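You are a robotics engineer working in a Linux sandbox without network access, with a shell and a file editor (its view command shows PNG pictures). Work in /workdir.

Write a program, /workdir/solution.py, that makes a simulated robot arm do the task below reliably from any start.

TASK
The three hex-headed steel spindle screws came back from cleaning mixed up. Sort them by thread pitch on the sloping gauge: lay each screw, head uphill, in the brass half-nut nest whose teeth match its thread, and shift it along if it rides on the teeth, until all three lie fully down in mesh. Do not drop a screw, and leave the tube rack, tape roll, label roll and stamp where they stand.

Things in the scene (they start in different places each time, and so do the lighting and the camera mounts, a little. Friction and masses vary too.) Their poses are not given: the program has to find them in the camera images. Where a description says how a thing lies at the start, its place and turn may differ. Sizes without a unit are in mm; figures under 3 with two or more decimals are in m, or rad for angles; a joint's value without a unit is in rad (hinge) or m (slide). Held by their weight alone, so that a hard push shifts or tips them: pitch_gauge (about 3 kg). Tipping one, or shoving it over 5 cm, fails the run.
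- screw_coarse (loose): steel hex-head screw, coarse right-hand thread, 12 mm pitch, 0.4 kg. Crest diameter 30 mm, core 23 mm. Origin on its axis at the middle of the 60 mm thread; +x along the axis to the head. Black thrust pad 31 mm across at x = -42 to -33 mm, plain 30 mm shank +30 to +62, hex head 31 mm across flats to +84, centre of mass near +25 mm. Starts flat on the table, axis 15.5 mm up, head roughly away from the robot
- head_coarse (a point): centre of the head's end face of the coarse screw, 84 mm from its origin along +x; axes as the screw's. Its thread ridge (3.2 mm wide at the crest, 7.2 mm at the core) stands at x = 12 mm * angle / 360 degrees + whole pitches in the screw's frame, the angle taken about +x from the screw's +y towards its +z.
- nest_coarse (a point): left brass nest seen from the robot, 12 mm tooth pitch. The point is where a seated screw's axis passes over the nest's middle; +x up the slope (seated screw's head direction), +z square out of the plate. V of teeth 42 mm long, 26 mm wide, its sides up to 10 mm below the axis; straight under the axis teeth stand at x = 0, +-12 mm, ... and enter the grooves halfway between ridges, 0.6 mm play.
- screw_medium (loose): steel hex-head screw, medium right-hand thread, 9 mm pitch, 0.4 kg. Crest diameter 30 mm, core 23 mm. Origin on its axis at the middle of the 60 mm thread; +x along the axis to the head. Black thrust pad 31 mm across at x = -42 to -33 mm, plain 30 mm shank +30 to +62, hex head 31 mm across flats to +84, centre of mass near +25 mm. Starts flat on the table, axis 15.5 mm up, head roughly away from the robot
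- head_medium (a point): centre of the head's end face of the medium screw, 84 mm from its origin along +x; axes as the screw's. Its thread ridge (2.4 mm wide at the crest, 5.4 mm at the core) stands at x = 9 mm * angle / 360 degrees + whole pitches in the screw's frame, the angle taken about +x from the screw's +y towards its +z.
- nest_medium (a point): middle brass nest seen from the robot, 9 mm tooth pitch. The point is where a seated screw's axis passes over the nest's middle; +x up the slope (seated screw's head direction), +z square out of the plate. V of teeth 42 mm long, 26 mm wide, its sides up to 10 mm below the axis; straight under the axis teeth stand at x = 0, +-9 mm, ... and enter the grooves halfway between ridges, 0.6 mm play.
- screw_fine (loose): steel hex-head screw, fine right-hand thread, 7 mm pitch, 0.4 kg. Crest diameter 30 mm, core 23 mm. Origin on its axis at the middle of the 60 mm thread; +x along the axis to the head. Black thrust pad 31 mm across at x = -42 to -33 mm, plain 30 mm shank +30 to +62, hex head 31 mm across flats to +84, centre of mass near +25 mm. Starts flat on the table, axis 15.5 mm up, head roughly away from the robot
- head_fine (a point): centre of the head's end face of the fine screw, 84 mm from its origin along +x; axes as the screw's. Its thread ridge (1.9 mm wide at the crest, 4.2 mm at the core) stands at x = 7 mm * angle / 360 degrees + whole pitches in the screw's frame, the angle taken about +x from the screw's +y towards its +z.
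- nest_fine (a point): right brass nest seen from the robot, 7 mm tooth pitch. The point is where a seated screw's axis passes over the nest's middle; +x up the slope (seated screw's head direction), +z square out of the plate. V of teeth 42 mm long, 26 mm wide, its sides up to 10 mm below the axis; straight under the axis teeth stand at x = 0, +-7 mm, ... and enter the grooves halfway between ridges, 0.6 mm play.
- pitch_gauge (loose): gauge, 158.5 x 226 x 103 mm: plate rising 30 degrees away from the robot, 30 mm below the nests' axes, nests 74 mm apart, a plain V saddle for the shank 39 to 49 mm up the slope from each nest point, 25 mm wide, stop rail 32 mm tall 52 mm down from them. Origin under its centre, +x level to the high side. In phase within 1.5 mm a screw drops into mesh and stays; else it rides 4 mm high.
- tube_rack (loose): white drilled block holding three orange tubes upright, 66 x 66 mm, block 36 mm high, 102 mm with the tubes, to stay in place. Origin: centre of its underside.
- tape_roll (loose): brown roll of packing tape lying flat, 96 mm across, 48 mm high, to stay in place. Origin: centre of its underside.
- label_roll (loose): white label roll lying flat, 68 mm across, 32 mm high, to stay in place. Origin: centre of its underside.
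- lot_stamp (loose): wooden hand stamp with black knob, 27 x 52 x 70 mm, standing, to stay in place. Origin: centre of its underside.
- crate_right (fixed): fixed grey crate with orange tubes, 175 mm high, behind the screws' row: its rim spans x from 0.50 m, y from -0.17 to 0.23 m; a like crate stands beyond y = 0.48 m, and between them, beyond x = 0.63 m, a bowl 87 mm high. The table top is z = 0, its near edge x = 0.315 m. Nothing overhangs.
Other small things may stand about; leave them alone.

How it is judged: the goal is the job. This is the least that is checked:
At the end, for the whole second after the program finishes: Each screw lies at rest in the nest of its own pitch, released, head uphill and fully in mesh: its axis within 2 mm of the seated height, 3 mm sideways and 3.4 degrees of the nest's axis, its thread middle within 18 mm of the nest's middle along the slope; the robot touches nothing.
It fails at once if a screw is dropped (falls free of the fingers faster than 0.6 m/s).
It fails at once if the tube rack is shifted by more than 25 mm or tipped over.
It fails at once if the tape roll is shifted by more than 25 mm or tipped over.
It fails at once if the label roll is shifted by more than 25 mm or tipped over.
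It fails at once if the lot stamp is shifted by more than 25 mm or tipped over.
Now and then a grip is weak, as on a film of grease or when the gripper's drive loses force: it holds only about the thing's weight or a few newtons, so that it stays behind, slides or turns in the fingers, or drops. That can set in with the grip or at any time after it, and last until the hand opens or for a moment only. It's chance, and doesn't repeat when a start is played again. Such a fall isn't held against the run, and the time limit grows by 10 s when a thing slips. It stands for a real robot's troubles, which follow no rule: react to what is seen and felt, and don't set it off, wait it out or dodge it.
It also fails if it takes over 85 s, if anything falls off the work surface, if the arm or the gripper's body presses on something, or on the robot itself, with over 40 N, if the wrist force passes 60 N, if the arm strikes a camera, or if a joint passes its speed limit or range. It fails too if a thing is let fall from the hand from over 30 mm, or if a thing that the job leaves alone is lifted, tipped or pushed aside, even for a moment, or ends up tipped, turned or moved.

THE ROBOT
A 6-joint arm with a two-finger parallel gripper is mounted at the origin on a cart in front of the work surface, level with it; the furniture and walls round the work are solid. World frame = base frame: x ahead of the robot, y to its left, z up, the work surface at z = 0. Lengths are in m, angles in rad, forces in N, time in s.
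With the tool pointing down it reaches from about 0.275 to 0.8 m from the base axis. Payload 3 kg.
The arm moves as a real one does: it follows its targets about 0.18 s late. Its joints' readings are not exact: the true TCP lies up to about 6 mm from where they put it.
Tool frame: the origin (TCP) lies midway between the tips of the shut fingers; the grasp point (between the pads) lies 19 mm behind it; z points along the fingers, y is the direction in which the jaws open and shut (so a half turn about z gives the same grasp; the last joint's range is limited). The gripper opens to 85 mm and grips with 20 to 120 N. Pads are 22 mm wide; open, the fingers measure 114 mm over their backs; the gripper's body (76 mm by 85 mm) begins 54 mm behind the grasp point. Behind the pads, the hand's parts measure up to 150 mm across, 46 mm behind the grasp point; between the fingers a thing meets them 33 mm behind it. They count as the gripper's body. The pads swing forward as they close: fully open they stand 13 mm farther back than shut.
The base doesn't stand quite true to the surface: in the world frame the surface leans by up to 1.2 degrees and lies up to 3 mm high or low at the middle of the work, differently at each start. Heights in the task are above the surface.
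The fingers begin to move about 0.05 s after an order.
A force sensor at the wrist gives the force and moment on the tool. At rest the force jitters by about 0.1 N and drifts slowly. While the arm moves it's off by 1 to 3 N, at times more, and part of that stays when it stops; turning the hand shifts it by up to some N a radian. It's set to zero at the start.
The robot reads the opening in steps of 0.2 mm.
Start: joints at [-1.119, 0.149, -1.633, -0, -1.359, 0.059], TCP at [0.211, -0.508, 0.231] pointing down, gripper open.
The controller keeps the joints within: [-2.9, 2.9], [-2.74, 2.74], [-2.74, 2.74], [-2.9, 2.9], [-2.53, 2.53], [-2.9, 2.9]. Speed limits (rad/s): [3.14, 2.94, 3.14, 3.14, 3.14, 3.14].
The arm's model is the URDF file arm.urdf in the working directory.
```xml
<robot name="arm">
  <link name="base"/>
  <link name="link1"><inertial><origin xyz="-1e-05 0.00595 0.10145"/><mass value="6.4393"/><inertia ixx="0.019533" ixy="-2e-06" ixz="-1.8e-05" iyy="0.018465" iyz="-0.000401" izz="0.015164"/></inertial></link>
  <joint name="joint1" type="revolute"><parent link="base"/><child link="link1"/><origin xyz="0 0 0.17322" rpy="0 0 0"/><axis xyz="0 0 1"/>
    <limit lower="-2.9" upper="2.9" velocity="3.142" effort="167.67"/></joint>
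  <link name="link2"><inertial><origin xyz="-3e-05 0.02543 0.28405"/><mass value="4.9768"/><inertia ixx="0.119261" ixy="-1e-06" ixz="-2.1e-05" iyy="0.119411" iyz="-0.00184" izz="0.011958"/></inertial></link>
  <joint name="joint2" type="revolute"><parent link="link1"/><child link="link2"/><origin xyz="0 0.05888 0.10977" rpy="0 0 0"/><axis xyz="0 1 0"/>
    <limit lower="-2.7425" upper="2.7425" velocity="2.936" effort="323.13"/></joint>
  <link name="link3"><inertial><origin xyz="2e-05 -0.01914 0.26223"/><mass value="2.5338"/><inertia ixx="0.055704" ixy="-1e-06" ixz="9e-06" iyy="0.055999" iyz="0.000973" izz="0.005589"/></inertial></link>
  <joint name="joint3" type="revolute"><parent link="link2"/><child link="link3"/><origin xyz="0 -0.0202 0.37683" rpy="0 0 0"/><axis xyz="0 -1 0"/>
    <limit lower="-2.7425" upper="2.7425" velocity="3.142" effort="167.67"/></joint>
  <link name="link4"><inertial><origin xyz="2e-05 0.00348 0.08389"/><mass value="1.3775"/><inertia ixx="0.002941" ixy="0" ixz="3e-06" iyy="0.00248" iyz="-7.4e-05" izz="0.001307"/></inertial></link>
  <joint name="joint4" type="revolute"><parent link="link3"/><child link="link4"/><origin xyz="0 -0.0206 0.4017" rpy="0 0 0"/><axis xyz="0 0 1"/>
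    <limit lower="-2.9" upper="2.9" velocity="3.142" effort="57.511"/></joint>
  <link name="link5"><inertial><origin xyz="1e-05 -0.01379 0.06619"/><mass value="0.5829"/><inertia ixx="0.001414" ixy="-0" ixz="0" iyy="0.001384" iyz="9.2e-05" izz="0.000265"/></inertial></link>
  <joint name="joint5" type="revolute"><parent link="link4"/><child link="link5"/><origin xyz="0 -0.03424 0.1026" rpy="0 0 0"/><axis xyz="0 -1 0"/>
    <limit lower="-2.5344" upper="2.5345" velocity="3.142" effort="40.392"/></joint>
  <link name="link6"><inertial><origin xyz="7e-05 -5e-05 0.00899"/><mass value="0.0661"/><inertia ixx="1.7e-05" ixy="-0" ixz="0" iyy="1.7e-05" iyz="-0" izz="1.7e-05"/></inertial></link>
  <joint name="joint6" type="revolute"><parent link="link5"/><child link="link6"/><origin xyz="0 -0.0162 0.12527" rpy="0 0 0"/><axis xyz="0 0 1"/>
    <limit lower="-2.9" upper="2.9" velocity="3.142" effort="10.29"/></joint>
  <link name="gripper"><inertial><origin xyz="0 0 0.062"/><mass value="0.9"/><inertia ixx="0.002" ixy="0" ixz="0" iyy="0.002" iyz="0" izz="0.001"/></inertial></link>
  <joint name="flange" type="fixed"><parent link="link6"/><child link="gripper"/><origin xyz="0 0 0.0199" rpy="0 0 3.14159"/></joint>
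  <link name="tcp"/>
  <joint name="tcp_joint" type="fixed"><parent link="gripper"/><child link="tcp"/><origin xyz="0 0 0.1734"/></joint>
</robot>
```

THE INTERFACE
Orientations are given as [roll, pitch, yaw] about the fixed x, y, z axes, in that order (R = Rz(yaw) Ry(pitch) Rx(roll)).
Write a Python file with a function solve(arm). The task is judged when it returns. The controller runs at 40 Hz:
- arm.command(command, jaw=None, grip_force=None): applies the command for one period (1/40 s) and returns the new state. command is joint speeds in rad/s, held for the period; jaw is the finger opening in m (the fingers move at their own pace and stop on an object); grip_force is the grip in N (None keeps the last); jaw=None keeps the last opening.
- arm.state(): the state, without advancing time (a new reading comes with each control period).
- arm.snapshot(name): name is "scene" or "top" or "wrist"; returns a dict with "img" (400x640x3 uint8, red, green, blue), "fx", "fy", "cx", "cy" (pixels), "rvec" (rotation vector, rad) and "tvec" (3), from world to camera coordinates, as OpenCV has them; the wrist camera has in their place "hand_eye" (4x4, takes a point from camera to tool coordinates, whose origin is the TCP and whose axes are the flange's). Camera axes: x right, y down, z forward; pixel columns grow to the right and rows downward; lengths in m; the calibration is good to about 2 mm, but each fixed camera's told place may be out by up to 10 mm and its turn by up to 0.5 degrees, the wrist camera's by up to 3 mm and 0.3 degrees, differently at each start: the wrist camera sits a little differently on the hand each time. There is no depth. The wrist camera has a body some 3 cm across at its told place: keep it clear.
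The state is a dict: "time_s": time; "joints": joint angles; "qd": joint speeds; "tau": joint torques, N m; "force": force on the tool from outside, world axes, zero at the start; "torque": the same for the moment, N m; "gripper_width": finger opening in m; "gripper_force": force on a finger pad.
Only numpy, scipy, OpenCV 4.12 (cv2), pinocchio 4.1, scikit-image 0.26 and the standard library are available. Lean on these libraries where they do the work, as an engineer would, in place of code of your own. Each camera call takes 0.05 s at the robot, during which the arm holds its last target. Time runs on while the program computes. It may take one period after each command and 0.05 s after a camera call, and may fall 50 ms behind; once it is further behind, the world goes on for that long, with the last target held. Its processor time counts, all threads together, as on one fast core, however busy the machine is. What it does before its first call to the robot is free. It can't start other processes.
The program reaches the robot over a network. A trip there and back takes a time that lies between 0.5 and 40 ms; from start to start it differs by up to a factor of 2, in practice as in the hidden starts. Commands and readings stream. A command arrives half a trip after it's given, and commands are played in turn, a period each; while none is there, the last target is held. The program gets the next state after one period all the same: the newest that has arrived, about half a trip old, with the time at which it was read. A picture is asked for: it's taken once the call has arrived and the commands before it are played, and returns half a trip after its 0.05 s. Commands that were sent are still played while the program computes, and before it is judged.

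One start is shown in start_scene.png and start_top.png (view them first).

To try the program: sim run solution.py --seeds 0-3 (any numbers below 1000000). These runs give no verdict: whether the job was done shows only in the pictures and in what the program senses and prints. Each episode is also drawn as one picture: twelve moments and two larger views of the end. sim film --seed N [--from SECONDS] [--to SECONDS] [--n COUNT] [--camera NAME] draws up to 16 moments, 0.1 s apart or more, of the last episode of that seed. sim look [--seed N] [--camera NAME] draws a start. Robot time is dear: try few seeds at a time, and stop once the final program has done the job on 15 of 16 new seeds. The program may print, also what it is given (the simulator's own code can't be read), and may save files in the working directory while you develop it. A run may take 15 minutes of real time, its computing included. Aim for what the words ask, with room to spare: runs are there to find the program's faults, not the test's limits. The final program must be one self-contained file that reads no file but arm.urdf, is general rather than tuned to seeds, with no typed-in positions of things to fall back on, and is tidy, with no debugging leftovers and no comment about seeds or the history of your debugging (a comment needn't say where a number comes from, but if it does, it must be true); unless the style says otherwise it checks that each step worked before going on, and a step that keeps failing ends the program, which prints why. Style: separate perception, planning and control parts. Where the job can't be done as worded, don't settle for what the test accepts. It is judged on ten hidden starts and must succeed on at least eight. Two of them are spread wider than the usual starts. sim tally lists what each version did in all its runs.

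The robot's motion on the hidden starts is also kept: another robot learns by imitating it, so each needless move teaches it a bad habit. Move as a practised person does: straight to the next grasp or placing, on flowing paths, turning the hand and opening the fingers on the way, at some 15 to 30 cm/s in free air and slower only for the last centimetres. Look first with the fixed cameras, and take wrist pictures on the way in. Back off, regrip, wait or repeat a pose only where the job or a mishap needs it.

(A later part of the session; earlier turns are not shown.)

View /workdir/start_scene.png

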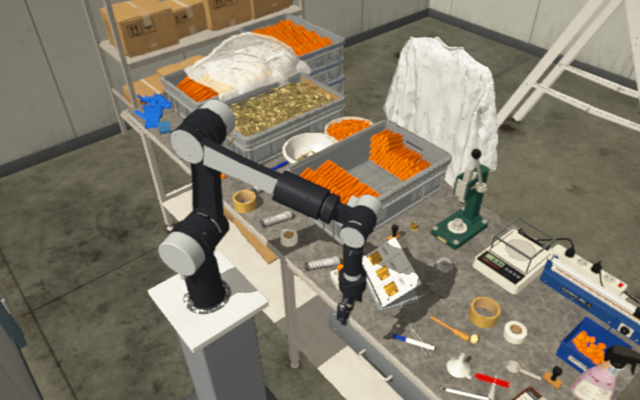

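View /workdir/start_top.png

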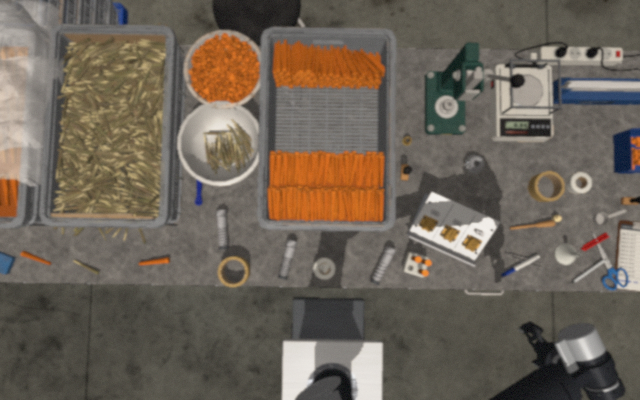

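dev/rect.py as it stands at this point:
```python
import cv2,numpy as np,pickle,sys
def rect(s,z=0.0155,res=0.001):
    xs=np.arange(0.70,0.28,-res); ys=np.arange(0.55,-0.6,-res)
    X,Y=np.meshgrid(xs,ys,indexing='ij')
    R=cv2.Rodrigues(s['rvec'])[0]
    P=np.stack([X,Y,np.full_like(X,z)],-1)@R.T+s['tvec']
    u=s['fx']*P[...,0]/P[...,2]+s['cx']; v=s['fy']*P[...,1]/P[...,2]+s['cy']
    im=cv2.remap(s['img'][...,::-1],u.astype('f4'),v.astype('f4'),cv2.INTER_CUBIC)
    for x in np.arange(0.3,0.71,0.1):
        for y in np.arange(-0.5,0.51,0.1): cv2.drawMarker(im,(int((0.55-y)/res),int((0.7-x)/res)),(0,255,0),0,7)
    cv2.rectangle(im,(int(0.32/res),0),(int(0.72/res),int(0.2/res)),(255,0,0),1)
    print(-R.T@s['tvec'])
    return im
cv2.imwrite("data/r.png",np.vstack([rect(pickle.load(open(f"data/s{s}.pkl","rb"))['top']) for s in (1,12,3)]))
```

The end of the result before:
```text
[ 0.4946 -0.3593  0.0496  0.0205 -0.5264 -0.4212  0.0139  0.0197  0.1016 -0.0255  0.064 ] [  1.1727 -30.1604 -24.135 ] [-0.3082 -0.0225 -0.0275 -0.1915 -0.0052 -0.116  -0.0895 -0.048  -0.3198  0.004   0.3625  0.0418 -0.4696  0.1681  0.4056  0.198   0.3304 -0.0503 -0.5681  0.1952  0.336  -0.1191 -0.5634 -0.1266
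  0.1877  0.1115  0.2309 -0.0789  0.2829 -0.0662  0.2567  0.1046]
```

```bash
cd /workdir; cat > dev/pl.py <<'E'
import numpy as np, pickle, time, pinocchio as pin
from scipy.spatial.transform import Rotation as Rot, Slerp
m=pin.buildModelFromUrdf("arm.urdf"); dd=m.createData(); fid=m.getFrameId("tcp")
def fk(q):
    pin.framesForwardKinematics(m,dd,np.array(q)); return dd.oMf[fid].homogeneous.copy()
def ik(T,q):
    q=q.copy()
    for i in range(50):
        C=fk(q); e=np.r_[T[:3,3]-C[:3,3],pin.log3(T[:3,:3]@C[:3,:3].T)]
        if np.linalg.norm(e)<1e-6: break
        J=pin.computeFrameJacobian(m,dd,q,fid,pin.LOCAL_WORLD_ALIGNED)
        q+=np.linalg.solve(J.T@J+1e-6*np.eye(6),J.T@e)*min(1,0.3/np.linalg.norm(e))
    return q
def pose(p,yaw,lean=0):
    x=np.array([np.cos(yaw)*np.cos(lean),np.sin(yaw)*np.cos(lean),np.sin(lean)])
    y=-np.array([-np.sin(yaw),np.cos(yaw),0])
    T=np.eye(4); T[:3,:3]=np.c_[x,y,np.cross(x,y)]; T[:3,3]=p; return T
E
cat dev/pl.py > dev/probe2.py; cat >> dev/probe2.py <<'E'
def solve(arm):
    log=[];shots=[]
    st=arm.state(); q=st['joints'].copy()
    def cmd(qn,jaw=None,f=None):
        nonlocal q
        s=arm.command((qn-q)*40,jaw,f); q=qn; log.append(dict(s,qt=q.copy())); return s
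    def snap(tag):
        t0=arm.state()['time_s']; s=arm.snapshot("wrist"); s['tag']=tag; s['state']=arm.state(); s['t0']=t0; s['n']=len(log); s['T']=fk(s['state']['joints']); shots.append(s)
    def move(T,dur,jaw=None,snaps=(),guard=None):
        T0=fk(q); sl=Slerp([0,1],Rot.from_matrix([T0[:3,:3],T[:3,:3]])); n=int(dur*40); f0=arm.state()['force']
        for i in range(1,n+1):
            u=i/n
            if not guard: u=u**3*(10-15*u+6*u*u)
            C=np.eye(4); C[:3,:3]=sl(u).as_matrix(); C[:3,3]=T0[:3,3]*(1-u)+T[:3,3]*u
            s=cmd(ik(C,q),jaw)
            if i in snaps: snap("mv%d"%i)
            if guard and np.linalg.norm(s['force']-f0)>guard: print("guard",s['time_s'],fk(s['joints'])[:3,3]); return
    def wait(t,jaw=None,f=None):
        for i in range(int(t*40)): cmd(q,jaw,f)
    top=arm.snapshot("top"); R=np.radians
    gy=-0.4212; G=pose([0,0,0],gy,R(30)); ax=G[:3,0]; n=-G[:3,2]; lat=-G[:3,1]; nest=np.array([0.4946,-0.3593,0.0496])+0.024*n
    try:
        move(pose(nest-0.03*ax+0.10*n-0.07*lat,gy,R(15)),1.5,0.05,(30,45)); wait(0.5); snap("gA")
        move(pose(nest-0.03*ax+0.06*n,gy,R(40)),1.0,None,(25,)); wait(0.5); snap("gB")
        move(pose([0.43,-0.28,0.17],gy,R(10)),1.0); wait(0.5); snap("gC")
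        tip=np.array([0.3648,0.1800,0.0155]); head=np.array([0.4755,0.2375,0.0155]); a=(head-tip)/np.linalg.norm(head-tip); sy=np.arctan2(a[1],a[0]); g=(tip+head)/2+0.004*a
        al=R(12); P=pose(g,sy,al); z=P[:3,2]
        move(pose(g-0.15*z,sy,al),2.0); wait(0.4); snap("s150")
        move(pose(g-0.08*z,sy,al),0.7); wait(0.4); snap("s80")
        move(pose(g-0.04*z,sy,al),0.5); wait(0.4); snap("s40")
        move(pose(g+0.006*z,sy,al),0.8); wait(0.4); snap("s0")
        wait(0.8,0.0,60); snap("closed"); print(arm.state())
        move(pose(g-0.16*z,sy,al),1.0); wait(0.4); snap("lift"); print(arm.state())
        move(pose([0.41,-0.25,0.18],gy,R(25)),2.0)
        P=pose(nest+0.025*ax,gy,R(42)); z=P[:3,2]; p=P[:3,3]+0.006*z
        for h in (0.08,0.04,0.018):
            move(pose(p+h*n,gy,R(42)),0.9); wait(0.5); snap("h%d"%(h*1000))
        move(pose(p-0.008*n,gy,R(42)),3.2,guard=3); wait(0.6); snap("touch"); print(arm.state())
        p=fk(q)[:3,3]
        move(pose(p+0.009*ax,gy,R(42)),2,guard=12); wait(0.5); snap("slid"); print(arm.state())
        wait(0.8,0.05); snap("open")
        move(pose(fk(q)[:3,3]+0.05*n,gy,R(42)),0.8); wait(0.4); snap("up")
    finally:
        pickle.dump(dict(log=log,shots=shots,top=top),open("data/p2.pkl","wb"))
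E
sim run dev/probe2.py --seeds 3; python - <<'E'
import pickle,cv2,numpy as np
d=pickle.load(open("data/p2.pkl","rb"))
sh=[s for s in d['shots'] if s['tag'][:2]!='mv']
ims=[s['img'][...,::-1].copy() for s in sh]
for im,s in zip(ims,sh): cv2.putText(im,s['tag'],(5,20),0,0.7,(0,0,255),2); print(s['tag'],s['t0'],s['state']['joints'].round(2))
ims+=[ims[0]*0]*3
cv2.imwrite("data/r.png",np.vstack([np.hstack(ims[i*3:i*3+3]) for i in range(3)]))
cv2.imwrite("data/r2.png",np.vstack([np.hstack(ims[i*3:i*3+3]) for i in range(3,6)]))
E
```

View /workdir/data/r.png

View /workdir/data/r2.png

```text
seed 3: ran (28.23 s)
  peaks (forces smoothed over 0.04 s; joint_speed as a share of its limit): {'wrist_N': 12.36, 'joint_speed': 0.42}
  printed:
    {'time_s': 12.1667, 'joints': array([ 0.53764757,  0.08428952, -2.21857127, -0.02134077, -0.62732371,
            0.0742632 ]), 'qd': array([-0.00027393,  0.00014517,  0.00014158,  0.00047934,  0.00134245,
            0.0004302 ]), 'tau': array([-11.22964114,   7.15390907,  23.37777927,  -3.79426215,
             2.73019766,   0.72541487]), 'force': array([-4.41557602, -2.14661682, 11.11719472]), 'torque': array([-0.12668042,  0.31653437,  0.00461523]), 'gripper_force': 59.51477038927777, 'gripper_width': 0.024522000000000002}
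    {'time_s': 13.6333, 'joints': array([ 0.54132032, -0.28290506, -2.18160942, -0.01673102, -1.03419884,
            0.07119909]), 'qd': array([ 0.01280867, -0.00995766,  0.00344775,  0.00504793, -0.00506047,
           -0.00197592]), 'tau': array([ 11.92228413, -34.08890984,  33.3991759 ,   2.71536009,
            -1.6465792 ,  -0.79519436]), 'force': array([-7.77113688e-01,  3.70784906e-03, -4.47233809e+00]), 'torque': array([-0.14516698,  0.27535414,  0.00107026]), 'gripper_force': 57.77123260421831, 'gripper_width': 0.024522000000000002}
    guard 21.5833 [ 0.5041277  -0.36340041  0.08469021]
    {'time_s': 22.25, 'joints': array([-0.68272062,  0.10309391, -2.13006906,  0.74795734, -0.25792165,
           -0.9282114 ]), 'qd': array([ 3.40562135e-04,  2.56733844e-05, -6.63258344e-04, -2.39953059e-04,
            3.19450985e-04,  2.28112007e-04]), 'tau': array([ 9.78122352,  2.11827293, 30.85580311,  3.68100007,  4.18754195,
           -0.670702  ]), 'force': array([-7.68928369,  4.73570454,  4.26012529]), 'torque': array([0.53966282, 0.93237142, 0.24073621]), 'gripper_force': 60.425474957737606, 'gripper_width': 0.024522000000000002}
    {'time_s': 24.8083, 'joints': array([-0.67591739,  0.11305658, -2.11406547,  0.71930894, -0.25809579,
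           -0.88822791]), 'qd': array([ 3.34526834e-04, -1.30794905e-04, -4.54878644e-05, -2.72839902e-04,
           -4.20492400e-04, -6.84478157e-04]), 'tau': array([12.03095051, -4.12742291, 36.48176217, -3.4401887 ,  2.33303617,
            0.75874649]), 'force': array([-5.97050167,  3.26949795, -6.8034867 ]), 'torque': array([1.00165285, 2.00625821, 0.06491674]), 'gripper_force': 57.33647014352755, 'gripper_width': 0.024522000000000002}
seed 3 drawn, picture: /workdir/pics/film_7_3.png
1 run
gA 2.1833 [-0.78  0.03 -1.96  0.12 -0.91 -0.42]
gB 3.8083 [-0.72 -0.15 -2.31  0.57 -0.36 -0.78]
gC 5.375 [-0.53 -0.04 -1.97  0.02 -1.04 -0.11]
s150 7.8333 [ 0.54 -0.27 -2.19 -0.02 -1.01  0.07]
s80 9.0 [ 0.54 -0.13 -2.22 -0.02 -0.84  0.07]
s40 9.9667 [ 0.54 -0.03 -2.23 -0.02 -0.74  0.07]
s0 11.2333 [ 0.54  0.08 -2.22 -0.02 -0.63  0.07]
closed 12.1 [ 0.54  0.08 -2.22 -0.02 -0.63  0.07]
lift 13.5667 [ 0.54 -0.28 -2.18 -0.02 -1.03  0.07]
h80 17.0333 [-0.69 -0.12 -2.21  0.5  -0.38 -0.67]
h40 18.5 [-0.68 -0.   -2.17  0.62 -0.31 -0.79]
h18 19.9667 [-0.68  0.07 -2.15  0.7  -0.27 -0.87]
touch 22.1833 [-0.68  0.1  -2.13  0.75 -0.26 -0.93]
slid 24.75 [-0.68  0.11 -2.11  0.72 -0.26 -0.89]
open 25.6083 [-0.68  0.11 -2.11  0.71 -0.26 -0.88]
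up 26.875 [-0.68 -0.04 -2.17  0.54 -0.34 -0.71]
```

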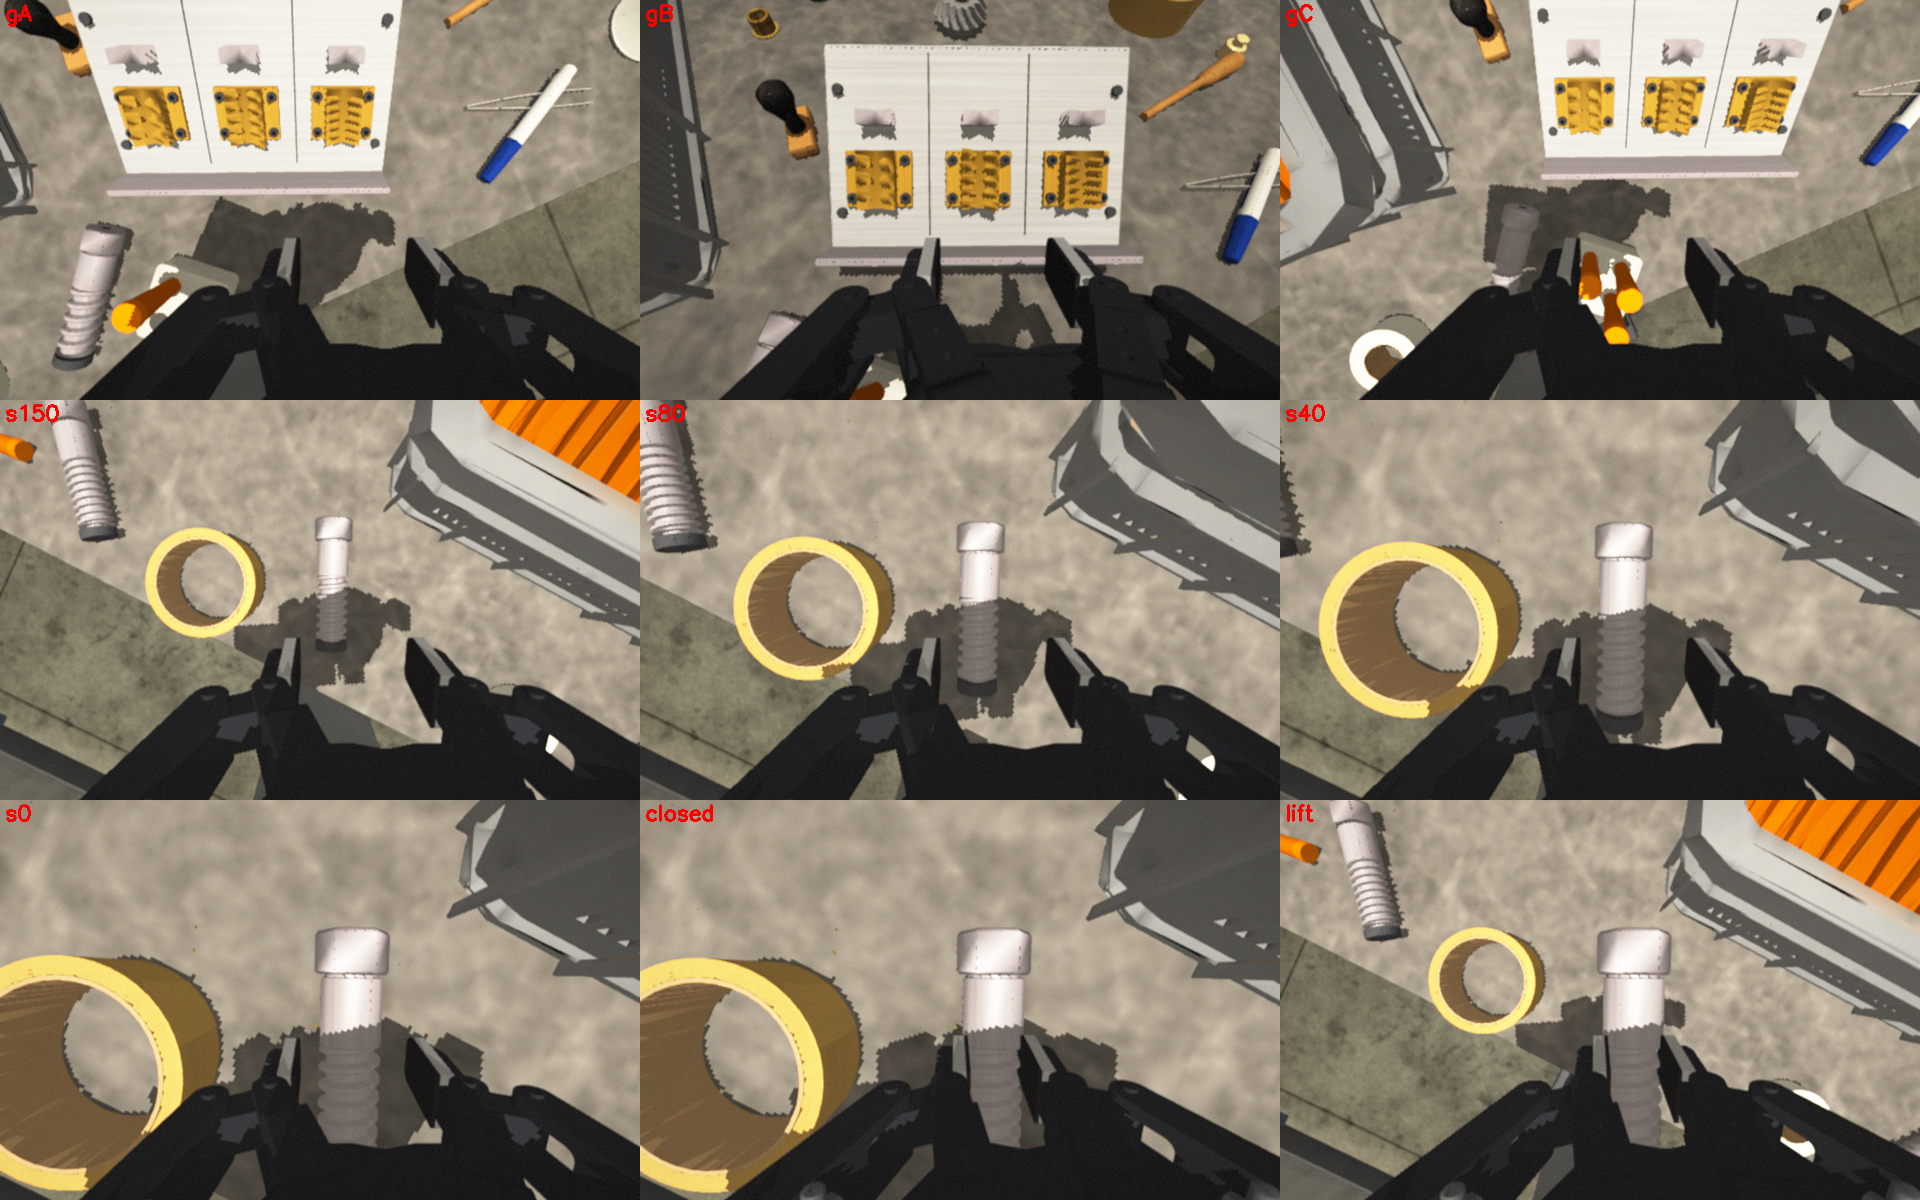

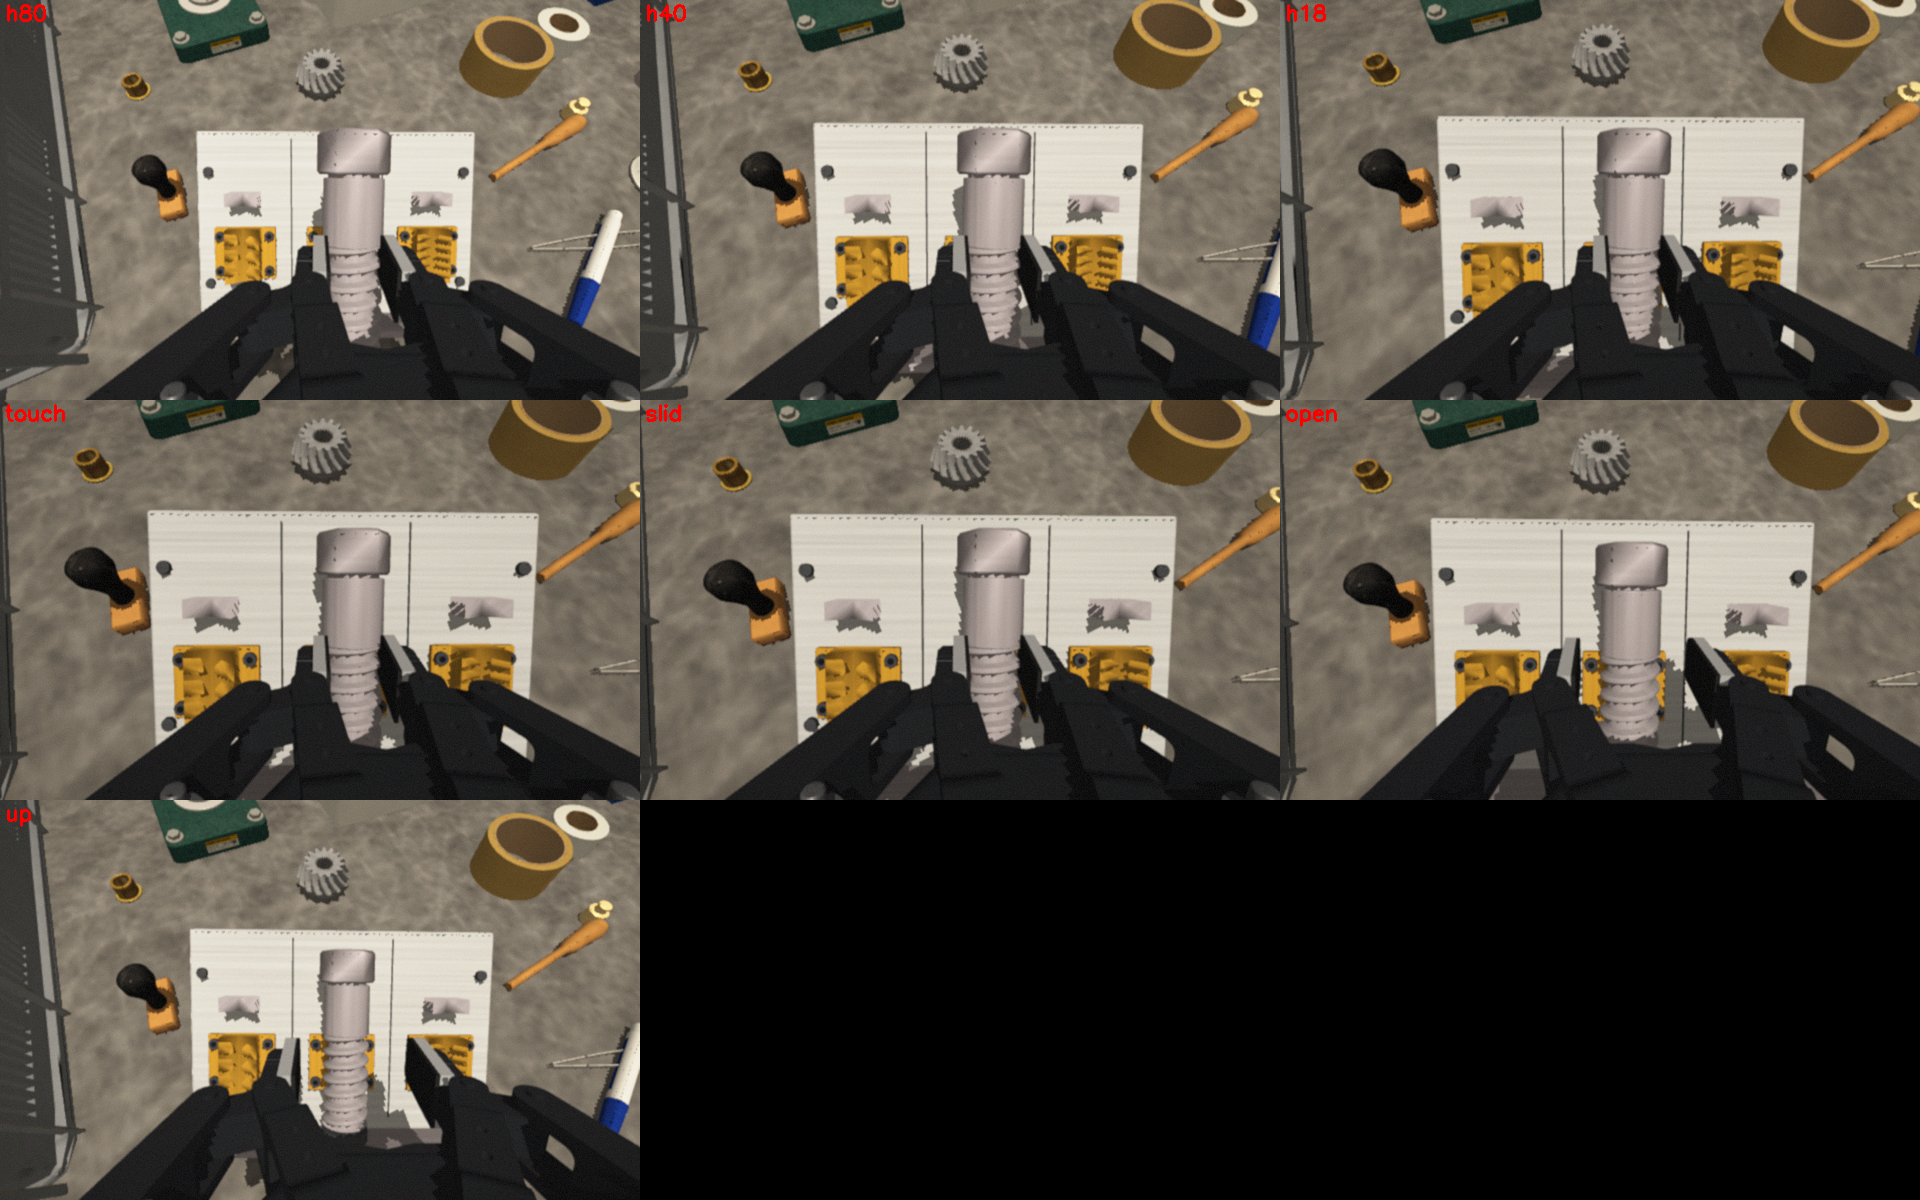

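```bash
cd /workdir; python - <<'E'
import pickle,cv2,numpy as np,sys
sys.path.insert(0,'dev'); from pl import *
np.set_printoptions(linewidth=200,suppress=True,precision=2)
d=pickle.load(open("data/p2.pkl","rb")); L=d['log']
G=pose([0,0,0],-0.4212,np.radians(30)); B=np.c_[G[:3,0],-G[:3,1],-G[:3,2]]; nest=np.array([0.4946,-0.3593,0.0496])+0.024*B[:,2]
for i,l in enumerate(L):
    t=l['time_s']
    if 11.2<t<12.6 and i%2==0: print("%.2f"%t,fk(l['joints'])[:3,3]*1e3,l['force'],l['torque'],"%.1f %.1f"%(l['gripper_width']*1e3,l['gripper_force']))
    if 20.9<t<25.6 and i%3==0: print("%.2f"%t,(fk(l['qt'])[:3,3]-nest)@B*1e3,(fk(l['joints'])[:3,3]-nest)@B*1e3,l['force']@B,l['torque']@B,"%.1f %.1f"%(l['gripper_width']*1e3,l['gripper_force']))
S={s['tag']:s for s in d['shots']}
ims=[cv2.resize(S[t]['img'][110:360,280:420,::-1],None,fx=3.4,fy=3.4,interpolation=cv2.INTER_CUBIC) for t in('s80','s40','s0','closed','h18','slid','open','up')]
cv2.imwrite("data/r.png",np.vstack([np.hstack(ims[:4]),np.hstack(ims[4:])]))
E
```

View /workdir/data/r.png

View /workdir/pics/film_7_3.png

```text
11.21 [425.05 211.27  10.17] [-1.01 -0.33 -0.58] [-0.08  0.14  0.  ] 50.0 0.0
11.32 [425.21 211.37  10.28] [-1.26 -0.47 -0.98] [-0.08  0.15 -0.  ] 50.0 0.0
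11.38 [425.26 211.4   10.32] [-1.19 -0.22 -0.89] [-0.08  0.14 -0.  ] 48.6 0.0
11.43 [425.3  211.42  10.34] [-1.3  -0.33 -1.04] [-0.08  0.15 -0.01] 41.6 0.0
11.47 [425.32 211.44  10.36] [-1.33 -0.24 -1.1 ] [-0.08  0.15  0.  ] 34.2 0.0
11.53 [425.47 211.39  10.47] [-3.2  -3.51  9.07] [-0.24  0.26 -0.05] 26.9 25.2
11.57 [425.91 211.64  10.8 ] [-3.33 -1.14  5.  ] [-0.14  0.3   0.01] 24.5 57.7
11.62 [425.98 211.69  10.86] [-2.87 -0.93  3.38] [-0.11  0.28  0.02] 24.5 57.9
11.68 [425.99 211.69  10.86] [-2.89 -1.07  3.44] [-0.1   0.29  0.02] 24.5 57.9
11.72 [425.99 211.69  10.86] [-2.79 -1.03  3.6 ] [-0.1   0.3   0.02] 24.5 57.9
11.78 [425.99 211.69  10.86] [-2.78 -0.96  3.49] [-0.11  0.28  0.02] 24.5 57.9
11.82 [425.98 211.69  10.86] [-2.8  -0.98  3.5 ] [-0.1   0.28  0.01] 24.5 57.9
11.88 [425.99 211.69  10.86] [-2.85 -1.03  3.53] [-0.1   0.29  0.03] 24.5 57.9
11.93 [425.99 211.69  10.86] [-2.81 -0.98  3.52] [-0.1   0.28  0.02] 24.5 57.9
11.97 [425.98 211.68  10.77] [-3.56 -1.24 10.97] [0.01 0.14 0.01] 24.5 59.4
12.03 [426.01 211.7   10.74] [-5.1  -2.11 12.01] [-0.11  0.37  0.02] 24.5 59.8
12.07 [426.09 211.74  10.77] [-4.17 -1.96 10.28] [-0.12  0.29  0.01] 24.5 59.3
12.19 [426.09 211.75  10.76] [-4.46 -1.98 11.25] [-0.13  0.31  0.  ] 24.5 59.5
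12.24 [426.1  211.75  10.76] [-4.48 -2.01 11.22] [-0.13  0.32  0.02] 24.5 59.5
12.29 [426.1  211.75  10.76] [-4.44 -1.94 11.12] [-0.13  0.31  0.02] 24.5 59.5
12.34 [426.09 211.75  10.76] [-4.54 -2.07 11.16] [-0.13  0.31  0.  ] 24.5 59.5
12.39 [426.09 211.74  10.76] [-4.48 -1.95 11.21] [-0.13  0.31  0.01] 24.5 59.5
12.44 [426.04 211.72  11.04] [-0.95  0.1  -5.84] [-0.12  0.28  0.01] 24.5 57.7
12.49 [425.39 211.28  13.18] [-0.86  0.11 -6.33] [-0.15  0.31  0.01] 24.5 57.7
12.54 [424.16 210.45  18.22] [-1.12 -0.53 -6.09] [-0.19  0.35 -0.01] 24.5 57.7
12.59 [423.3  209.81  26.17] [-1.43 -0.04 -6.14] [-0.16  0.31  0.  ] 24.5 57.7
20.93 [26.25 -0.    4.82] [26.91 -0.1   6.61] [-2.18  0.04 -3.56] [0.02 0.94 0.  ] 24.5 57.9
21.01 [26.25 -0.    4.21] [26.91 -0.09  6.  ] [-2.5   0.16 -3.72] [0.01 0.94 0.01] 24.5 57.9
21.08 [26.25 -0.    3.6 ] [26.92 -0.08  5.39] [-2.66 -0.25 -3.46] [0.02 0.94 0.  ] 24.5 57.9
21.16 [26.25 -0.    2.99] [26.92 -0.07  4.78] [-2.49 -0.2  -3.52] [0.01 0.94 0.  ] 24.5 57.9
21.23 [26.25 -0.    2.38] [26.92 -0.06  4.17] [-2.47 -0.1  -3.38] [-0.    0.94 -0.  ] 24.5 57.9
21.31 [26.25 -0.    1.77] [26.93 -0.04  3.56] [-2.31 -0.15 -3.34] [0.01 0.94 0.  ] 24.5 57.8
21.38 [26.25 -0.    1.16] [26.88 -0.    2.94] [-2.64 -0.22 -3.5 ] [0.03 0.99 0.  ] 24.5 57.9
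21.46 [26.25 -0.    0.55] [26.77  0.05  2.29] [-3.03 -0.24 -3.02] [ 0.   1.1 -0. ] 24.5 57.9
21.53 [26.25 -0.   -0.06] [26.64  0.09  1.64] [-4.08 -0.5  -2.6 ] [-0.03  1.23  0.  ] 24.5 57.9
21.61 [26.25 -0.   -0.46] [26.44  0.24  0.99] [-7.14  0.54  4.17] [0.17 1.48 0.14] 24.5 59.4
21.68 [26.25 -0.   -0.46] [26.73  0.21  0.59] [-5.99  0.92  6.53] [0.22 1.2  0.16] 24.5 60.1
21.76 [26.25 -0.   -0.46] [27.11  0.14  0.35] [-5.57  0.9   7.62] [0.19 1.1  0.15] 24.5 60.3
21.83 [26.25 -0.   -0.46] [27.27  0.11  0.24] [-5.43  1.01  8.29] [0.22 1.07 0.15] 24.5 60.4
21.91 [26.25 -0.   -0.46] [27.33  0.1   0.2 ] [-5.5   1.22  8.16] [0.23 1.07 0.16] 24.5 60.4
21.98 [26.25 -0.   -0.46] [27.34  0.09  0.19] [-5.49  0.99  8.31] [0.22 1.08 0.16] 24.5 60.4
22.06 [26.25 -0.   -0.46] [27.35  0.1   0.19] [-5.65  1.02  8.2 ] [0.22 1.07 0.15] 24.5 60.4
22.13 [26.25 -0.   -0.46] [27.35  0.09  0.19] [-5.57  1.16  8.19] [0.2  1.09 0.15] 24.5 60.4
22.27 [26.36 -0.   -0.46] [27.35  0.09  0.19] [-5.57  1.01  8.16] [0.2  1.06 0.15] 24.5 60.4
22.35 [26.7  -0.   -0.46] [27.36  0.09  0.18] [-5.75  1.08  8.53] [0.21 1.11 0.16] 24.5 60.4
22.43 [27.03 -0.   -0.46] [27.4   0.09  0.16] [-5.59  1.15  7.45] [0.22 1.1  0.16] 24.5 60.3
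22.50 [27.37 -0.   -0.46] [27.53  0.06  0.11] [-6.03  1.32  6.64] [0.26 1.22 0.16] 24.5 60.1
22.57 [27.71 -0.   -0.46] [27.69  0.02  0.04] [-6.25  1.49  5.89] [0.31 1.29 0.16] 24.5 59.9
22.65 [28.05 -0.   -0.46] [27.86 -0.02 -0.04] [-6.24  1.38  4.9 ] [0.32 1.37 0.18] 24.5 59.8
22.73 [28.38 -0.   -0.46] [28.03 -0.07 -0.12] [-6.6   1.66  3.87] [0.34 1.44 0.21] 24.5 59.6
22.80 [28.72 -0.   -0.46] [28.21 -0.11 -0.19] [-6.85  1.86  2.99] [0.36 1.51 0.24] 24.5 59.4
22.88 [29.06 -0.   -0.46] [28.48 -0.05 -0.26] [-7.23 -0.19  2.8 ] [-0.06  1.59  0.11] 24.5 59.3
22.95 [29.4  -0.   -0.46] [28.78  0.07 -0.32] [-7.19 -0.44  1.41] [-0.12  1.72  0.07] 24.5 58.8
23.02 [29.73 -0.   -0.46] [28.94  0.07 -0.4 ] [-7.55 -0.31  1.06] [-0.08  1.76  0.05] 24.5 58.8
23.10 [30.07 -0.   -0.46] [29.16  0.09 -0.46] [-7.86 -0.24  0.69] [-0.08  1.82  0.06] 24.5 58.7
23.18 [30.41 -0.   -0.46] [29.4   0.11 -0.51] [-8.09 -0.2   0.24] [-0.04  1.87  0.05] 24.5 58.6
23.25 [30.75 -0.   -0.46] [29.66  0.12 -0.56] [-8.1   0.19 -0.11] [-0.03  1.93  0.06] 24.5 58.4
23.32 [31.08 -0.   -0.46] [29.93  0.12 -0.6 ] [-7.94  0.02 -0.64] [-0.02  1.97  0.06] 24.5 58.3
23.40 [31.42 -0.   -0.46] [30.2   0.12 -0.64] [-8.18 -0.19 -1.15] [-0.02  2.01  0.06] 24.5 58.0
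23.48 [31.76 -0.   -0.46] [30.47  0.11 -0.68] [-8.45  0.07 -1.45] [-0.02  2.05  0.07] 24.5 57.9
23.55 [32.1  -0.   -0.46] [30.75  0.1  -0.71] [-8.52  0.06 -1.71] [-0.01  2.09  0.06] 24.5 57.8
23.62 [32.43 -0.   -0.46] [31.03  0.1  -0.75] [-8.62  0.17 -2.16] [-0.01  2.13  0.06] 24.5 57.7
23.70 [32.77 -0.   -0.46] [31.31  0.09 -0.78] [-8.95  0.07 -2.07] [-0.    2.17  0.04] 24.5 57.6
23.77 [33.11 -0.   -0.46] [31.6   0.07 -0.8 ] [-8.99 -0.03 -2.07] [-0.01  2.19  0.03] 24.5 57.5
23.85 [33.45 -0.   -0.46] [31.91  0.05 -0.83] [-9.22 -0.04 -2.15] [0.   2.21 0.02] 24.5 57.4
23.93 [33.78 -0.   -0.46] [32.23  0.03 -0.84] [-9.26  0.2  -2.13] [0.02 2.22 0.02] 24.5 57.4
24.00 [34.12 -0.   -0.46] [32.57  0.02 -0.85] [-9.05  0.2  -2.33] [0.05 2.22 0.02] 24.5 57.4
24.07 [34.46 -0.   -0.46] [32.92  0.01 -0.85] [-9.01  0.38 -2.62] [0.07 2.23 0.02] 24.5 57.4
24.15 [34.8  -0.   -0.46] [33.28 -0.   -0.85] [-9.31  0.3  -2.59] [0.08 2.24 0.02] 24.5 57.4
24.23 [35.13 -0.   -0.46] [33.63 -0.01 -0.85] [-9.48  0.29 -2.38] [0.09 2.23 0.01] 24.5 57.3
24.30 [35.25 -0.   -0.46] [33.99 -0.03 -0.86] [-9.44  0.58 -2.3 ] [0.11 2.24 0.01] 24.5 57.3
24.38 [35.25 -0.   -0.46] [34.32 -0.05 -0.85] [-9.14  0.72 -2.44] [0.12 2.23 0.  ] 24.5 57.3
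24.45 [35.25 -0.   -0.46] [34.53 -0.05 -0.85] [-9.08  0.47 -2.6 ] [0.11 2.22 0.  ] 24.5 57.3
24.52 [35.25 -0.   -0.46] [34.6  -0.05 -0.86] [-9.15  0.49 -2.59] [0.11 2.23 0.01] 24.5 57.3
24.60 [35.25 -0.   -0.46] [34.6  -0.05 -0.86] [-9.11  0.55 -2.56] [0.12 2.23 0.  ] 24.5 57.3
24.68 [35.25 -0.   -0.46] [34.6  -0.05 -0.86] [-9.18  0.6  -2.66] [0.12 2.25 0.  ] 24.5 57.3
24.75 [35.25 -0.   -0.46] [34.61 -0.06 -0.86] [-9.24  0.55 -2.5 ] [0.11 2.24 0.02] 24.5 57.3
24.88 [35.25 -0.   -0.46] [34.65 -0.06 -0.85] [-8.2   0.61 -2.02] [0.12 1.96 0.  ] 25.9 28.5
24.96 [35.25 -0.   -0.46] [36.2  -0.33 -0.37] [-0.58 -0.17  0.28] [0.   0.44 0.  ] 36.4 0.0
25.03 [35.25 -0.   -0.46] [37.54 -0.74  0.07] [-0.73  0.45 -0.12] [0.01 0.45 0.01] 47.6 0.0
25.11 [35.25 -0.   -0.46] [37.66 -0.89  0.13] [-0.92  0.42 -0.17] [0.01 0.46 0.  ] 50.0 0.0
25.18 [35.25 -0.   -0.46] [37.64 -0.91  0.13] [-0.7   0.35 -0.13] [0.   0.46 0.01] 50.0 0.0
25.26 [35.25 -0.   -0.46] [37.62 -0.94  0.13] [-0.83  0.18 -0.31] [0.01 0.45 0.02] 50.0 0.0
25.33 [35.25 -0.   -0.46] [37.61 -0.97  0.13] [-0.74  0.17 -0.12] [0.01 0.45 0.01] 50.0 0.0
25.41 [35.25 -0.   -0.46] [37.6  -0.99  0.13] [-0.88  0.31 -0.17] [0.   0.46 0.02] 50.0 0.0
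25.48 [35.25 -0.   -0.46] [37.59 -1.01  0.13] [-0.79  0.11 -0.25] [0.   0.46 0.01] 50.0 0.0
25.56 [35.25 -0.   -0.46] [37.57 -1.01  0.13] [-0.7   0.16 -0.3 ] [-0.    0.45  0.01] 50.0 0.0
```

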